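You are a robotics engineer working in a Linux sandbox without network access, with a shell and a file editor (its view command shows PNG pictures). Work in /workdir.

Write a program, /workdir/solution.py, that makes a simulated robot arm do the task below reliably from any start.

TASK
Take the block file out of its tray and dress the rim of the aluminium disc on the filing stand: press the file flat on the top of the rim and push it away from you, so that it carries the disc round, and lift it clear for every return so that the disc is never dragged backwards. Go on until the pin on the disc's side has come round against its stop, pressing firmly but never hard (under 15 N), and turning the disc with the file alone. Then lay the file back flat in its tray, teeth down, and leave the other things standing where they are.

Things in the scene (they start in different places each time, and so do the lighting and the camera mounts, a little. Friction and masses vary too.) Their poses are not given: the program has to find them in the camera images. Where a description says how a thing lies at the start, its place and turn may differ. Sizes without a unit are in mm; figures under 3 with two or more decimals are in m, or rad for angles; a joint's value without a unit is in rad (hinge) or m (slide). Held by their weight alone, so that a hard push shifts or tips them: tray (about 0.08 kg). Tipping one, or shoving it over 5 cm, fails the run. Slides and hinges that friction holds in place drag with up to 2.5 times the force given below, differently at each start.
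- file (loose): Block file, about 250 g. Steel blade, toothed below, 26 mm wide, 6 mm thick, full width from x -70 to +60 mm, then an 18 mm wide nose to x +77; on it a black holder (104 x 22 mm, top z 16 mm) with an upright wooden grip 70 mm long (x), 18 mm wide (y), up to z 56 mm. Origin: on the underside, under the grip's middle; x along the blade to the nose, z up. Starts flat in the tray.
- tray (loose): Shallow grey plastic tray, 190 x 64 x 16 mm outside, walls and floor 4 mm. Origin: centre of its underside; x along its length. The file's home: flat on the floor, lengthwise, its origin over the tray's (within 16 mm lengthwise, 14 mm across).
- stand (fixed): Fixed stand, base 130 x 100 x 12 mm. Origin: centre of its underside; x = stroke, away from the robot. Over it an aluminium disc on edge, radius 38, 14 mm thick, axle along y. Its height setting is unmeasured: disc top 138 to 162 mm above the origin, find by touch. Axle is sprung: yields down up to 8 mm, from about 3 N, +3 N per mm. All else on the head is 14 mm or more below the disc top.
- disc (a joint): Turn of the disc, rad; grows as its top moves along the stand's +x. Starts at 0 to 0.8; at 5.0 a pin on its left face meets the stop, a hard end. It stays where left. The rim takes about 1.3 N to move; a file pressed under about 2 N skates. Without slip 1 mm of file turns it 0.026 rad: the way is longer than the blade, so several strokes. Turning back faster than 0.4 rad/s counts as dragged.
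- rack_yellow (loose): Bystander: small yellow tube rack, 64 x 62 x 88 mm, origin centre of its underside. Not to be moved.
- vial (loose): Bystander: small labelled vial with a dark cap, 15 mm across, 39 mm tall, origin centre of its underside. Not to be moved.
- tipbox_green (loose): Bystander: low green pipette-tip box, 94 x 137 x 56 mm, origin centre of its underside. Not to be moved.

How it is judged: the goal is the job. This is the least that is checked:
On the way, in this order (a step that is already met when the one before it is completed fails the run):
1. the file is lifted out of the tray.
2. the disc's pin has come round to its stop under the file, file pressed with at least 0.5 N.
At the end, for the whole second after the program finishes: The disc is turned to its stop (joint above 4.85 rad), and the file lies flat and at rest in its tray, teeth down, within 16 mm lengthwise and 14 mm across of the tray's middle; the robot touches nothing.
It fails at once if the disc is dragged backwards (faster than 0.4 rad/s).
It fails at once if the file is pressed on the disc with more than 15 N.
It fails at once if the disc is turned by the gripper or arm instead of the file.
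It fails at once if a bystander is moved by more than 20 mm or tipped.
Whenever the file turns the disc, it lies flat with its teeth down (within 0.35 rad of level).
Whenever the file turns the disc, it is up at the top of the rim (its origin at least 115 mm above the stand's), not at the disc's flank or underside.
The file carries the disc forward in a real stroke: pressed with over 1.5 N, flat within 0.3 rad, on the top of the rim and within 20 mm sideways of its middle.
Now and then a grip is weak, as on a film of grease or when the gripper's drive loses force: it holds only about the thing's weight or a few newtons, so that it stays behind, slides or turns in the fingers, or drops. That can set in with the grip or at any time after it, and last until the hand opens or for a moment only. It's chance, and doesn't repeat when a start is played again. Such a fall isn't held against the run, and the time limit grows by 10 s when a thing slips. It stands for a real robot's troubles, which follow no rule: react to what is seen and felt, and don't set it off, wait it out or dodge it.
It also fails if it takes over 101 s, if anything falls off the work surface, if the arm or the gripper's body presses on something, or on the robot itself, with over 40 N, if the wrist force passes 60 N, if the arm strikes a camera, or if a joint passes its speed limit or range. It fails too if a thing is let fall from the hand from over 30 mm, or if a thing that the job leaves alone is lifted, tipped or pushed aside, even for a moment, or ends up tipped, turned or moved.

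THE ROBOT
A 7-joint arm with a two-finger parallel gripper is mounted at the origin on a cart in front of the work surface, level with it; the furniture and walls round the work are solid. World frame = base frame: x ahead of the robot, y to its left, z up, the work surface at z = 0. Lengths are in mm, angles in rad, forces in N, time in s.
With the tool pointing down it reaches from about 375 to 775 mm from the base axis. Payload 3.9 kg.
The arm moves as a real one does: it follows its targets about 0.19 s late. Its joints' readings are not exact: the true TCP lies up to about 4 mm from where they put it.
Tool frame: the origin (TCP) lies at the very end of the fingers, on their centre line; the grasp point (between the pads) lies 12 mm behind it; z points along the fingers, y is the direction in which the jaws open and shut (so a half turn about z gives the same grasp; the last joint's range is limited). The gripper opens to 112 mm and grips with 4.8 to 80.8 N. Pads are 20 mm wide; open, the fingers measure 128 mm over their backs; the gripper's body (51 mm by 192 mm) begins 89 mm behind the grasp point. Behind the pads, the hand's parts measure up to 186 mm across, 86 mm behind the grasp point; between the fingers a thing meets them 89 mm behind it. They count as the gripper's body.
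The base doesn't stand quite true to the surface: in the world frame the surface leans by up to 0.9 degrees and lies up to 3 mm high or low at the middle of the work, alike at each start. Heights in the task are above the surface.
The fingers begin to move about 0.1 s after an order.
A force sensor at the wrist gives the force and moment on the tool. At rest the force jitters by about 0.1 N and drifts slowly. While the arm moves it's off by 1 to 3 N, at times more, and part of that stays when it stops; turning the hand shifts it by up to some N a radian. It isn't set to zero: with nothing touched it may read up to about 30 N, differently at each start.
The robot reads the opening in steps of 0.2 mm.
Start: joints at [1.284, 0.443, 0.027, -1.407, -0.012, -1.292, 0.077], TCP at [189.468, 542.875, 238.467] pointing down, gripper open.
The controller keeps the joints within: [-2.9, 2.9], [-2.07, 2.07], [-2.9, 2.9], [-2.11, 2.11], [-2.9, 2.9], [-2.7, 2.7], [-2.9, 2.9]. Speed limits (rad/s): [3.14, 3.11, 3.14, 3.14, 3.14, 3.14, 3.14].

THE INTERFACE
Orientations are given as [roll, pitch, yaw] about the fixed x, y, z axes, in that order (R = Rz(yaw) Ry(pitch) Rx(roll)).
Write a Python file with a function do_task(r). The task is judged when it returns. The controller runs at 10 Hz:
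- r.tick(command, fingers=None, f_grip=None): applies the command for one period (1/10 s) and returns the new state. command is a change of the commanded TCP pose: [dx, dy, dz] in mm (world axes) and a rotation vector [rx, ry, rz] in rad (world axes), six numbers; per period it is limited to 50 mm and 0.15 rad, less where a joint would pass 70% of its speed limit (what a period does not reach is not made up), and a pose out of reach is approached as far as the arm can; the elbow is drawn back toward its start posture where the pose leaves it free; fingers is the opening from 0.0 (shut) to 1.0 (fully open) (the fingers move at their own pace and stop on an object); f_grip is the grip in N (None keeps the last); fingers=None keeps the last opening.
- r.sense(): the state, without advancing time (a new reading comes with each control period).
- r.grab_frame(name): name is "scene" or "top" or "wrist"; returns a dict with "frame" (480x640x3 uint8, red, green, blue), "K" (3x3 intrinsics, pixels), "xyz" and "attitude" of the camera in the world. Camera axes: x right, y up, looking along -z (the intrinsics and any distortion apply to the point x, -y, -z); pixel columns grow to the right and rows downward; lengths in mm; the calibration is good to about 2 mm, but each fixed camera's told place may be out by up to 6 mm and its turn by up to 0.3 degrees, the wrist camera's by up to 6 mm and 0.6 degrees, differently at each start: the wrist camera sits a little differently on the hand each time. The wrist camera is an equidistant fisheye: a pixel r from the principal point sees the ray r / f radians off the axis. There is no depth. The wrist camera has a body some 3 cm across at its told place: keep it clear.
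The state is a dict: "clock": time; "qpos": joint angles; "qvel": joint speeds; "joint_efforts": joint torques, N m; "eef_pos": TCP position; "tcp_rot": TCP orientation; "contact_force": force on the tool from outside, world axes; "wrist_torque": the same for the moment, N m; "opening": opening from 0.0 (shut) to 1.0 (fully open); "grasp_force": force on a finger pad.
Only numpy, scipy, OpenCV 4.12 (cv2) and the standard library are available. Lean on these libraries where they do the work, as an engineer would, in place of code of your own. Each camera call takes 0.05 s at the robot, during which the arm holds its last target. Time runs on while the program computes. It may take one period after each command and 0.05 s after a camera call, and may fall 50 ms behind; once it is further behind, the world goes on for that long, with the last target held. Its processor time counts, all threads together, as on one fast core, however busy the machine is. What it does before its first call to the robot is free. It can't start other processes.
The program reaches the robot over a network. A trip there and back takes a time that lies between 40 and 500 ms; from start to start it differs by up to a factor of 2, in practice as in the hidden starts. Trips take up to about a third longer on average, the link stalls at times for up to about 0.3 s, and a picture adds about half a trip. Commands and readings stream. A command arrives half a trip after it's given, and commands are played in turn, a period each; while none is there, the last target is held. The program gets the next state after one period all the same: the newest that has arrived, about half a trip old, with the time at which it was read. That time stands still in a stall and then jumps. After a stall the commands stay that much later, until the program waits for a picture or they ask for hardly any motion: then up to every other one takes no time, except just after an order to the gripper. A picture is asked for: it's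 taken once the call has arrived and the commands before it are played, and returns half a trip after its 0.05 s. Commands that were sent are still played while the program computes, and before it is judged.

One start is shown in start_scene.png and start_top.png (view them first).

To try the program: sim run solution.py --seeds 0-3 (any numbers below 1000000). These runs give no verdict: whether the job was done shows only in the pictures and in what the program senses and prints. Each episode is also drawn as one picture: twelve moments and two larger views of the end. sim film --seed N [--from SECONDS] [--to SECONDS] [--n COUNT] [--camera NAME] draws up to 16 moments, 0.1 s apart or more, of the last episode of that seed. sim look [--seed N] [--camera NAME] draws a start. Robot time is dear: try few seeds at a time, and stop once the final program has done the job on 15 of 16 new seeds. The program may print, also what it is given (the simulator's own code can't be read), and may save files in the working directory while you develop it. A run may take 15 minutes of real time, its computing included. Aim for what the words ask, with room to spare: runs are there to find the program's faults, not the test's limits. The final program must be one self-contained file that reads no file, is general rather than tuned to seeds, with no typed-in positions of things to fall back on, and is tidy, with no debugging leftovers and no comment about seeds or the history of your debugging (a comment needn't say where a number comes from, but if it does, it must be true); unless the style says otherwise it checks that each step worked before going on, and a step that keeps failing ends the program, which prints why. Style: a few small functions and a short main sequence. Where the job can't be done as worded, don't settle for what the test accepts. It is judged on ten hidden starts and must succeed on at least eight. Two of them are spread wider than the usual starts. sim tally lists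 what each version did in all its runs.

View /workdir/start_scene.png

View /workdir/start_top.png

```bash
cd /workdir; ls -la; sim --help; sim run --help; sim look --help; sim film --help; nproc; python3 -c "import scipy, matplotlib; print(scipy.__version__)"
```

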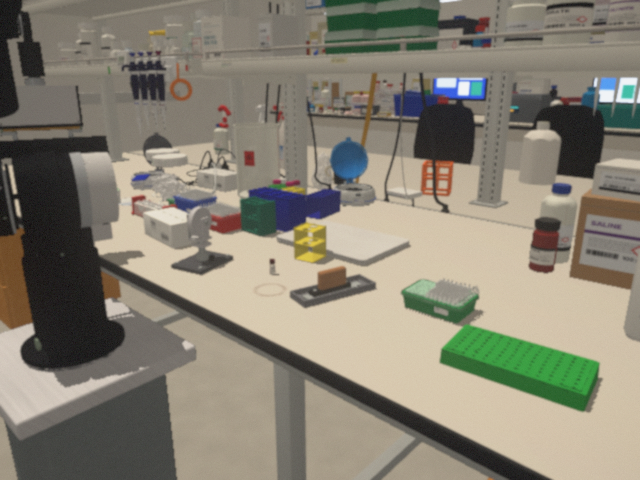

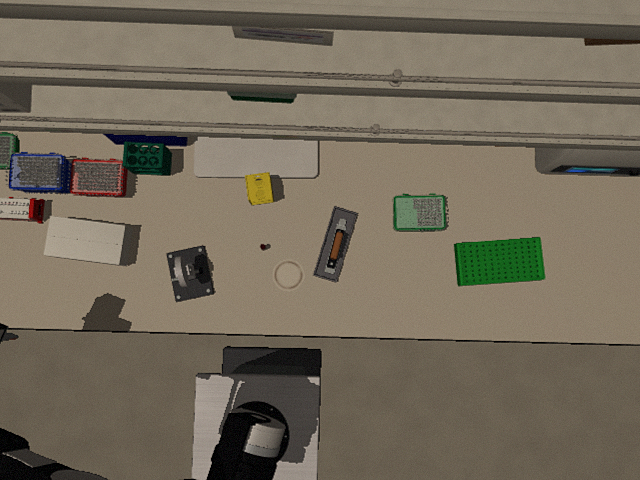

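```text
total 972
drwxr-xr-x  3 agent agent   4096 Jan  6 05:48 .
drwxr-xr-x 23 root  root    4096 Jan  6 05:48 ..
drwxr-xr-x  2 agent agent   4096 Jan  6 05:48 pics
-rw-r--r--  1 agent agent 462338 Jan  1  1970 start_scene.png
-rw-r--r--  1 agent agent 518410 Jan  1  1970 start_top.png
usage: sim [-h] {run,look,film,tally} ...

positional arguments:
  {run,look,film,tally}

options:
  -h, --help            show this help message and exit
usage: sim run [-h] [--seeds SEEDS] [--film] program

positional arguments:
  program

options:
  -h, --help     show this help message and exit
  --seeds SEEDS
  --film
usage: sim look [-h] [--seed SEED] [--camera CAMERA]

options:
  -h, --help       show this help message and exit
  --seed SEED
  --camera CAMERA
usage: sim film [-h] [--seed SEED] [--from START] [--to STOP] [--n N]
                [--camera CAMERA]

options:
  -h, --help       show this help message and exit
  --seed SEED
  --from START
  --to STOP
  --n N
  --camera CAMERA
4
Traceback (most recent call last):
  File "<string>", line 1, in <module>
    import scipy, matplotlib; print(scipy.__version__)
    ^^^^^^^^^^^^^^^^^^^^^^^^
ModuleNotFoundError: No module named 'matplotlib'
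```

```bash
cd /workdir; mkdir -p d; cat > probe.py <<'E'
import numpy as np, cv2, pickle, time
def do_task(r):
    s=r.sense(); print(s)
    out={'s':s}
    for n in ('scene','top','wrist'):
        f=r.grab_frame(n); out[n]=f
        print(n,{k:v for k,v in f.items() if k!='frame'}, r.sense()['clock'])
    pickle.dump(out,open('/workdir/d/p%d.pkl'%int(time.time()*1000),'wb'))
E
sim run probe.py --seeds 0-7; ls d pics
```

```text
seed 0: ran (1.88 s)
  peaks (forces smoothed over 0.04 s; joint_speed as a share of its limit): {'wrist_N': 0.02, 'joint_speed': 0.0}
  printed:
    {'clock': 0.0, 'qpos': array([ 1.28387839,  0.44351118,  0.02751645, -1.40802029, -0.01210187,
           -1.29165197,  0.07703586]), 'qvel': array([-0.00313898, -0.00135008, -0.00271066, -0.0005094 ,  0.00161331,
            0.00551435,  0.00027929]), 'joint_efforts': array([ 4.82612346e-02, -3.26196712e+01, -1.42066999e+00,  1.30316898e+01,
           -7.12452701e-01,  1.39316373e-02,  1.89969404e-02]), 'eef_pos': array([189.29111245, 542.54843766, 237.83914042]), 'tcp_rot': array([-3.14152494e+00,  1.43342361e-03,  1.23504929e+00]), 'contact_force': array([  3.54924682,   6.67104997, -11.16440129]), 'wrist_torque': array([ 0.16328819, -0.20989749, -0.07528815]), 'grasp_force': 0.0, 'opening': 1.0000089206066012}
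    scene {'K': array([[509.550421  ,   0.        , 315.9119275 ],
           [  0.        , 509.550421  , 238.07930038],
           [  0.        ,   0.        ,   1.        ]]), 'xyz': array([-283.29818353, -900.00038355,  464.09262593]), 'attitude': array([ 1.24170685,  0.0243434 , -0.80529969])} 0.1417
    top {'K': array([[632.04764628,   0.        , 318.20533849],
           [  0.        , 632.04764628, 242.25589793],
           [  0.        ,   0.        ,   1.        ]]), 'xyz': array([ 340.87867337, -103.37938495, 1644.8148339 ]), 'attitude': array([ 0.10802986, -0.00967923, -1.56814079])} 0.3583
    wrist {'K': array([[371.64829954,   0.        , 317.47746145],
           [  0.        , 371.64829954, 240.20887824],
           [  0.        ,   0.        ,   1.        ]]), 'xyz': array([223.25479429, 614.88006732, 429.9714123 ]), 'attitude': array([-2.61950741e-01, -5.80319557e-05, -3.36324786e-01])} 0.5417
seed 1: ran (1.9 s)
  peaks (forces smoothed over 0.04 s; joint_speed as a share of its limit): {'wrist_N': 0.02, 'joint_speed': 0.0}
  printed:
    {'clock': 0.0, 'qpos': array([ 1.28390132,  0.4435322 ,  0.02748446, -1.40804312, -0.01209539,
           -1.2915913 ,  0.07699053]), 'qvel': array([-0.00266361, -0.00014281,  0.00349144,  0.00230285,  0.00202137,
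            0.00304681,  0.00121062]), 'joint_efforts': array([ 5.10388063e-02, -3.25990034e+01, -1.41073424e+00,  1.30562925e+01,
           -6.94042113e-01,  2.18695092e-02,  1.86733387e-02]), 'eef_pos': array([189.2945105 , 542.55527622, 237.81971218]), 'tcp_rot': array([-3.14153042e+00,  1.41650424e-03,  1.23508712e+00]), 'contact_force': array([ 0.95182212, -6.46708407, -2.88178901]), 'wrist_torque': array([-0.0685897 ,  0.01623326, -0.07489152]), 'grasp_force': 0.0, 'opening': 1.0000089206066012}
    scene {'K': array([[509.550421  ,   0.        , 315.9119275 ],
           [  0.        , 509.550421  , 238.07930038],
           [  0.        ,   0.        ,   1.        ]]), 'xyz': array([-267.12993537, -881.5944897 ,  466.63073148]), 'attitude': array([ 1.24027476, -0.003079  , -0.80197112])} 0.15
    top {'K': array([[632.04764628,   0.        , 318.20533849],
           [  0.        , 632.04764628, 242.25589793],
           [  0.        ,   0.        ,   1.        ]]), 'xyz': array([ 340.65977274, -114.1058916 , 1640.41744169]), 'attitude': array([ 0.08744598, -0.01140515, -1.59006005])} 0.35
    wrist {'K': array([[371.64829954,   0.        , 317.47746145],
           [  0.        , 371.64829954, 240.20887824],
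           [  0.        ,   0.        ,   1.        ]]), 'xyz': array([223.26255797, 614.87640531, 429.96938736]), 'attitude': array([-2.61950741e-01, -5.80319557e-05, -3.36324786e-01])} 0.55
seed 2: ran (1.82 s)
  peaks (forces smoothed over 0.04 s; joint_speed as a share of its limit): {'wrist_N': 0.02, 'joint_speed': 0.0}
  printed:
    {'clock': 0.0, 'qpos': array([ 1.2839322 ,  0.44353298,  0.02749921, -1.40802243, -0.01212034,
           -1.2915729 ,  0.07700581]), 'qvel': array([ 0.00213826,  0.00115421,  0.00192973, -0.00287933,  0.00162007,
            0.00138811,  0.00020575]), 'joint_efforts': array([ 4.78883801e-02, -3.26179741e+01, -1.44162386e+00,  1.30314644e+01,
           -7.06790545e-01,  1.53343295e-02, -3.35852123e-03]), 'eef_pos': array([189.2830026 , 542.57819257, 237.8273854 ]), 'tcp_rot': array([-3.14154512e+00,  1.37677184e-03,  1.23512268e+00]), 'contact_force': array([-0.26671445, -2.37607818, -9.60956346]), 'wrist_torque': array([ 0.08378061,  0.13481184, -0.03692611]), 'grasp_force': 0.0, 'opening': 1.0000089206066012}
    scene {'K': array([[509.550421  ,   0.        , 315.9119275 ],
           [  0.        , 509.550421  , 238.07930038],
           [  0.        ,   0.        ,   1.        ]]), 'xyz': array([-287.97255961, -900.23087814,  472.68181547]), 'attitude': array([ 1.23361908, -0.01003849, -0.79903015])} 0.125
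    top {'K': array([[632.04764628,   0.        , 318.20533849],
           [  0.        , 632.04764628, 242.25589793],
           [  0.        ,   0.        ,   1.        ]]), 'xyz': array([ 326.90001568, -121.39680475, 1669.33125134]), 'attitude': array([ 0.10578408, -0.00226116, -1.60011351])} 0.3083
    wrist {'K': array([[371.64829954,   0.        , 317.47746145],
           [  0.        , 371.64829954, 240.20887824],
           [  0.        ,   0.        ,   1.        ]]), 'xyz': array([223.27575625, 614.87845751, 429.96788982]), 'attitude': array([-2.61950648e-01, -5.80959451e-05, -3.36325369e-01])} 0.4833
seed 3: ran (2.0 s)
  peaks (forces smoothed over 0.04 s; joint_speed as a share of its limit): {'wrist_N': 0.02, 'joint_speed': 0.0}
  printed:
    {'clock': 0.0, 'qpos': array([ 1.28390995,  0.44352885,  0.02747631, -1.40802503, -0.01206452,
           -1.29160339,  0.07701305]), 'qvel': array([ 4.41388699e-04,  1.79579347e-03, -6.59934625e-04, -2.12244282e-03,
            4.51254247e-05, -1.39867344e-03, -2.18176955e-04]), 'joint_efforts': array([ 6.88715546e-02, -3.26091482e+01, -1.43083345e+00,  1.30125895e+01,
           -7.07327869e-01,  2.73304222e-02,  2.29867909e-02]), 'eef_pos': array([189.28478867, 542.56122008, 237.82734713]), 'tcp_rot': array([-3.14150381e+00,  1.40929524e-03,  1.23505714e+00]), 'contact_force': array([3.18141852, 0.06448995, 0.4480534 ]), 'wrist_torque': array([ 0.00174539, -0.04575366, -0.02652132]), 'grasp_force': 0.0, 'opening': 1.0000089206066012}
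    scene {'K': array([[509.550421  ,   0.        , 315.9119275 ],
           [  0.        , 509.550421  , 238.07930038],
           [  0.        ,   0.        ,   1.        ]]), 'xyz': array([-278.42420756, -888.5206014 ,  476.86172668]), 'attitude': array([ 1.24016776, -0.03205642, -0.77462677])} 0.175
    top {'K': array([[632.04764628,   0.        , 318.20533849],
           [  0.        , 632.04764628, 242.25589793],
           [  0.        ,   0.        ,   1.        ]]), 'xyz': array([ 342.15588852, -121.8639523 , 1664.26849347]), 'attitude': array([ 0.09362159, -0.00528069, -1.5832689 ])} 0.4083
    wrist {'K': array([[371.64829954,   0.        , 317.47746145],
           [  0.        , 371.64829954, 240.20887824],
           [  0.        ,   0.        ,   1.        ]]), 'xyz': array([223.2599163 , 614.87783485, 429.97003783]), 'attitude': array([-2.61950930e-01, -5.78897930e-05, -3.36324617e-01])} 0.6333
seed 4: ran (2.02 s)
  peaks (forces smoothed over 0.04 s; joint_speed as a share of its limit): {'wrist_N': 0.02, 'joint_speed': 0.0}
  printed:
    {'clock': 0.0, 'qpos': array([ 1.28390673,  0.44353316,  0.02749274, -1.40800664, -0.0120906 ,
           -1.29160495,  0.07696327]), 'qvel': array([-8.28086846e-04, -1.44734089e-03, -1.51081797e-03,  2.57273555e-04,
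            1.29190168e-03, -7.19057263e-05, -2.26605551e-04]), 'joint_efforts': array([ 5.53053686e-02, -3.26347006e+01, -1.43838612e+00,  1.30352546e+01,
           -7.16729894e-01,  4.25430290e-02, -8.36528608e-03]), 'eef_pos': array([189.28921859, 542.57007671, 237.83212874]), 'tcp_rot': array([-3.14152066e+00,  1.39522740e-03,  1.23512552e+00]), 'contact_force': array([-8.00547795, -0.73986427, -2.38112667]), 'wrist_torque': array([ 0.0128651 ,  0.24453075, -0.08268168]), 'grasp_force': 0.0, 'opening': 1.0000089206066012}
    scene {'K': array([[509.550421  ,   0.        , 315.9119275 ],
           [  0.        , 509.550421  , 238.07930038],
           [  0.        ,   0.        ,   1.        ]]), 'xyz': array([-271.94858242, -877.61853661,  488.2489521 ]), 'attitude': array([ 1.21220975, -0.01081956, -0.80437343])} 0.1667
    top {'K': array([[632.04764628,   0.        , 318.20533849],
           [  0.        , 632.04764628, 242.25589793],
           [  0.        ,   0.        ,   1.        ]]), 'xyz': array([ 342.85356777, -115.92661206, 1637.03219813]), 'attitude': array([ 0.10988294, -0.01193619, -1.60364046])} 0.4083
    wrist {'K': array([[371.64829954,   0.        , 317.47746145],
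           [  0.        , 371.64829954, 240.20887824],
           [  0.        ,   0.        ,   1.        ]]), 'xyz': array([223.26170295, 614.87518803, 429.96921726]), 'attitude': array([-2.61950582e-01, -5.80297082e-05, -3.36324739e-01])} 0.65
seed 5: ran (2.01 s)
  peaks (forces smoothed over 0.04 s; joint_speed as a share of its limit): {'wrist_N': 0.02, 'joint_speed': 0.0}
  printed:
    {'clock': 0.0, 'qpos': array([ 1.28391168,  0.44350884,  0.02748677, -1.40806001, -0.01208625,
           -1.29163377,  0.07695633]), 'qvel': array([-0.00148266, -0.00288536,  0.00097013, -0.00056008,  0.00147803,
           -0.00352072, -0.00211137]), 'joint_efforts': array([ 6.39258439e-02, -3.26397205e+01, -1.41944378e+00,  1.30030762e+01,
           -7.20459443e-01,  1.02015221e-02,  2.74311452e-02]), 'eef_pos': array([189.27911553, 542.53746055, 237.82635411]), 'tcp_rot': array([-3.14152399e+00,  1.45308768e-03,  1.23513145e+00]), 'contact_force': array([ 1.46390472, -7.82369361, -1.55242443]), 'wrist_torque': array([-0.46422708, -0.14887367,  0.32624538]), 'grasp_force': 0.0, 'opening': 1.0000089206066012}
    scene {'K': array([[509.550421  ,   0.        , 315.9119275 ],
           [  0.        , 509.550421  , 238.07930038],
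           [  0.        ,   0.        ,   1.        ]]), 'xyz': array([-276.39670148, -872.33123298,  465.14343989]), 'attitude': array([ 1.26010957,  0.00643968, -0.81470822])} 0.1167
    top {'K': array([[632.04764628,   0.        , 318.20533849],
           [  0.        , 632.04764628, 242.25589793],
           [  0.        ,   0.        ,   1.        ]]), 'xyz': array([ 317.23980343, -115.49952254, 1667.00985818]), 'attitude': array([ 0.11487013, -0.00926059, -1.59061147])} 0.4917
    wrist {'K': array([[371.64829954,   0.        , 317.47746145],
           [  0.        , 371.64829954, 240.20887824],
           [  0.        ,   0.        ,   1.        ]]), 'xyz': array([223.27031731, 614.88060719, 429.96904302]), 'attitude': array([-2.61951011e-01, -5.80474768e-05, -3.36324520e-01])} 0.6667
seed 6: ran (1.93 s)
  peaks (forces smoothed over 0.04 s; joint_speed as a share of its limit): {'wrist_N': 0.02, 'joint_speed': 0.0}
  printed:
    {'clock': 0.0, 'qpos': array([ 1.28387633,  0.44350507,  0.02748595, -1.40803487, -0.01212796,
           -1.29157686,  0.07699601]), 'qvel': array([ 3.26110141e-04, -1.70182646e-03, -1.05577948e-03,  4.97726176e-04,
            7.06766539e-04, -2.70514570e-04,  8.12489378e-05]), 'joint_efforts': array([ 7.28326414e-02, -3.26000744e+01, -1.41978796e+00,  1.30353974e+01,
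           -7.29592004e-01,  2.59283533e-02,  4.24350424e-03]), 'eef_pos': array([189.32070614, 542.55804455, 237.83971534]), 'tcp_rot': array([-3.14155796e+00,  1.36441509e-03,  1.23506687e+00]), 'contact_force': array([-3.42009413,  8.92529897,  0.98109692]), 'wrist_torque': array([0.23641384, 0.08352812, 0.06535975]), 'grasp_force': 0.0, 'opening': 1.0000089206066012}
    scene {'K': array([[509.550421  ,   0.        , 315.9119275 ],
           [  0.        , 509.550421  , 238.07930038],
           [  0.        ,   0.        ,   1.        ]]), 'xyz': array([-265.59959148, -871.92354606,  489.23507666]), 'attitude': array([ 1.23410483,  0.01236736, -0.80696173])} 0.15
    top {'K': array([[632.04764628,   0.        , 318.20533849],
           [  0.        , 632.04764628, 242.25589793],
           [  0.        ,   0.        ,   1.        ]]), 'xyz': array([ 325.01878804, -134.21526616, 1668.06792097]), 'attitude': array([ 0.10297425, -0.00689153, -1.54698541])} 0.3833
    wrist {'K': array([[371.64829954,   0.        , 317.47746145],
           [  0.        , 371.64829954, 240.20887824],
           [  0.        ,   0.        ,   1.        ]]), 'xyz': array([223.26103957, 614.87618103, 429.9697016 ]), 'attitude': array([-2.61950494e-01, -5.81119219e-05, -3.36324843e-01])} 0.575
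seed 7: ran (1.94 s)
  peaks (forces smoothed over 0.04 s; joint_speed as a share of its limit): {'wrist_N': 0.02, 'joint_speed': 0.0}
  printed:
    {'clock': 0.0, 'qpos': array([ 1.28388473,  0.44353394,  0.02748106, -1.40806882, -0.01209042,
           -1.29162634,  0.07699481]), 'qvel': array([ 0.00025896,  0.00028159,  0.0026493 , -0.00237245,  0.00124304,
            0.00185106, -0.00144395]), 'joint_efforts': array([ 9.06694497e-02, -3.26323052e+01, -1.45416166e+00,  1.30545232e+01,
           -7.18249506e-01, -8.28832259e-03,  2.05159778e-02]), 'eef_pos': array([189.29720136, 542.52837088, 237.80911372]), 'tcp_rot': array([-3.14153179e+00,  1.47911278e-03,  1.23506211e+00]), 'contact_force': array([ 1.88520651, -6.25940859,  0.67519947]), 'wrist_torque': array([-0.14022168, -0.03706083,  0.0144543 ]), 'grasp_force': 0.0, 'opening': 1.0000089206066012}
    scene {'K': array([[509.550421  ,   0.        , 315.9119275 ],
           [  0.        , 509.550421  , 238.07930038],
           [  0.        ,   0.        ,   1.        ]]), 'xyz': array([-297.2251906 , -893.35690227,  460.97722498]), 'attitude': array([ 1.26594706,  0.00802307, -0.82650384])} 0.1667
    top {'K': array([[632.04764628,   0.        , 318.20533849],
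           [  0.        , 632.04764628, 242.25589793],
           [  0.        ,   0.        ,   1.        ]]), 'xyz': array([ 341.98337795, -105.20707593, 1637.06798947]), 'attitude': array([ 0.09445279, -0.02942715, -1.58655443])} 0.3667
    wrist {'K': array([[371.64829954,   0.        , 317.47746145],
           [  0.        , 371.64829954, 240.20887824],
           [  0.        ,   0.        ,   1.        ]]), 'xyz': array([223.26551408, 614.86904571, 429.96729857]), 'attitude': array([-2.61950494e-01, -5.81119219e-05, -3.36324843e-01])} 0.5917
8 run
d:
p1799214563887.pkl
p1799214563954.pkl
p1799214564039.pkl
p1799214564114.pkl
p1799214575204.pkl
p1799214575673.pkl
p1799214575799.pkl
p1799214576232.pkl

pics:
```

```bash
cd /workdir; cat > v1.py <<'E'
import pickle,glob,cv2,numpy as np
P=[pickle.load(open(f,'rb')) for f in sorted(glob.glob('d/p*.pkl'))]
T=[cv2.resize(p['top']['frame'][130:350,100:500,::-1],None,fx=2,fy=2,interpolation=cv2.INTER_CUBIC) for p in P]
cv2.imwrite('a.png',np.vstack([np.hstack(T[i:i+2]) for i in range(0,8,2)]))
T=[cv2.resize(p['scene']['frame'][170:370,120:520,::-1],None,fx=2,fy=2,interpolation=cv2.INTER_CUBIC) for p in P]
cv2.imwrite('b.png',np.vstack([np.hstack(T[i:i+2]) for i in range(0,8,2)]))
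cv2.imwrite('c.png',P[0]['wrist']['frame'][...,::-1])
E
python3 v1.py
```

View /workdir/a.png

View /workdir/b.png

View /workdir/c.png

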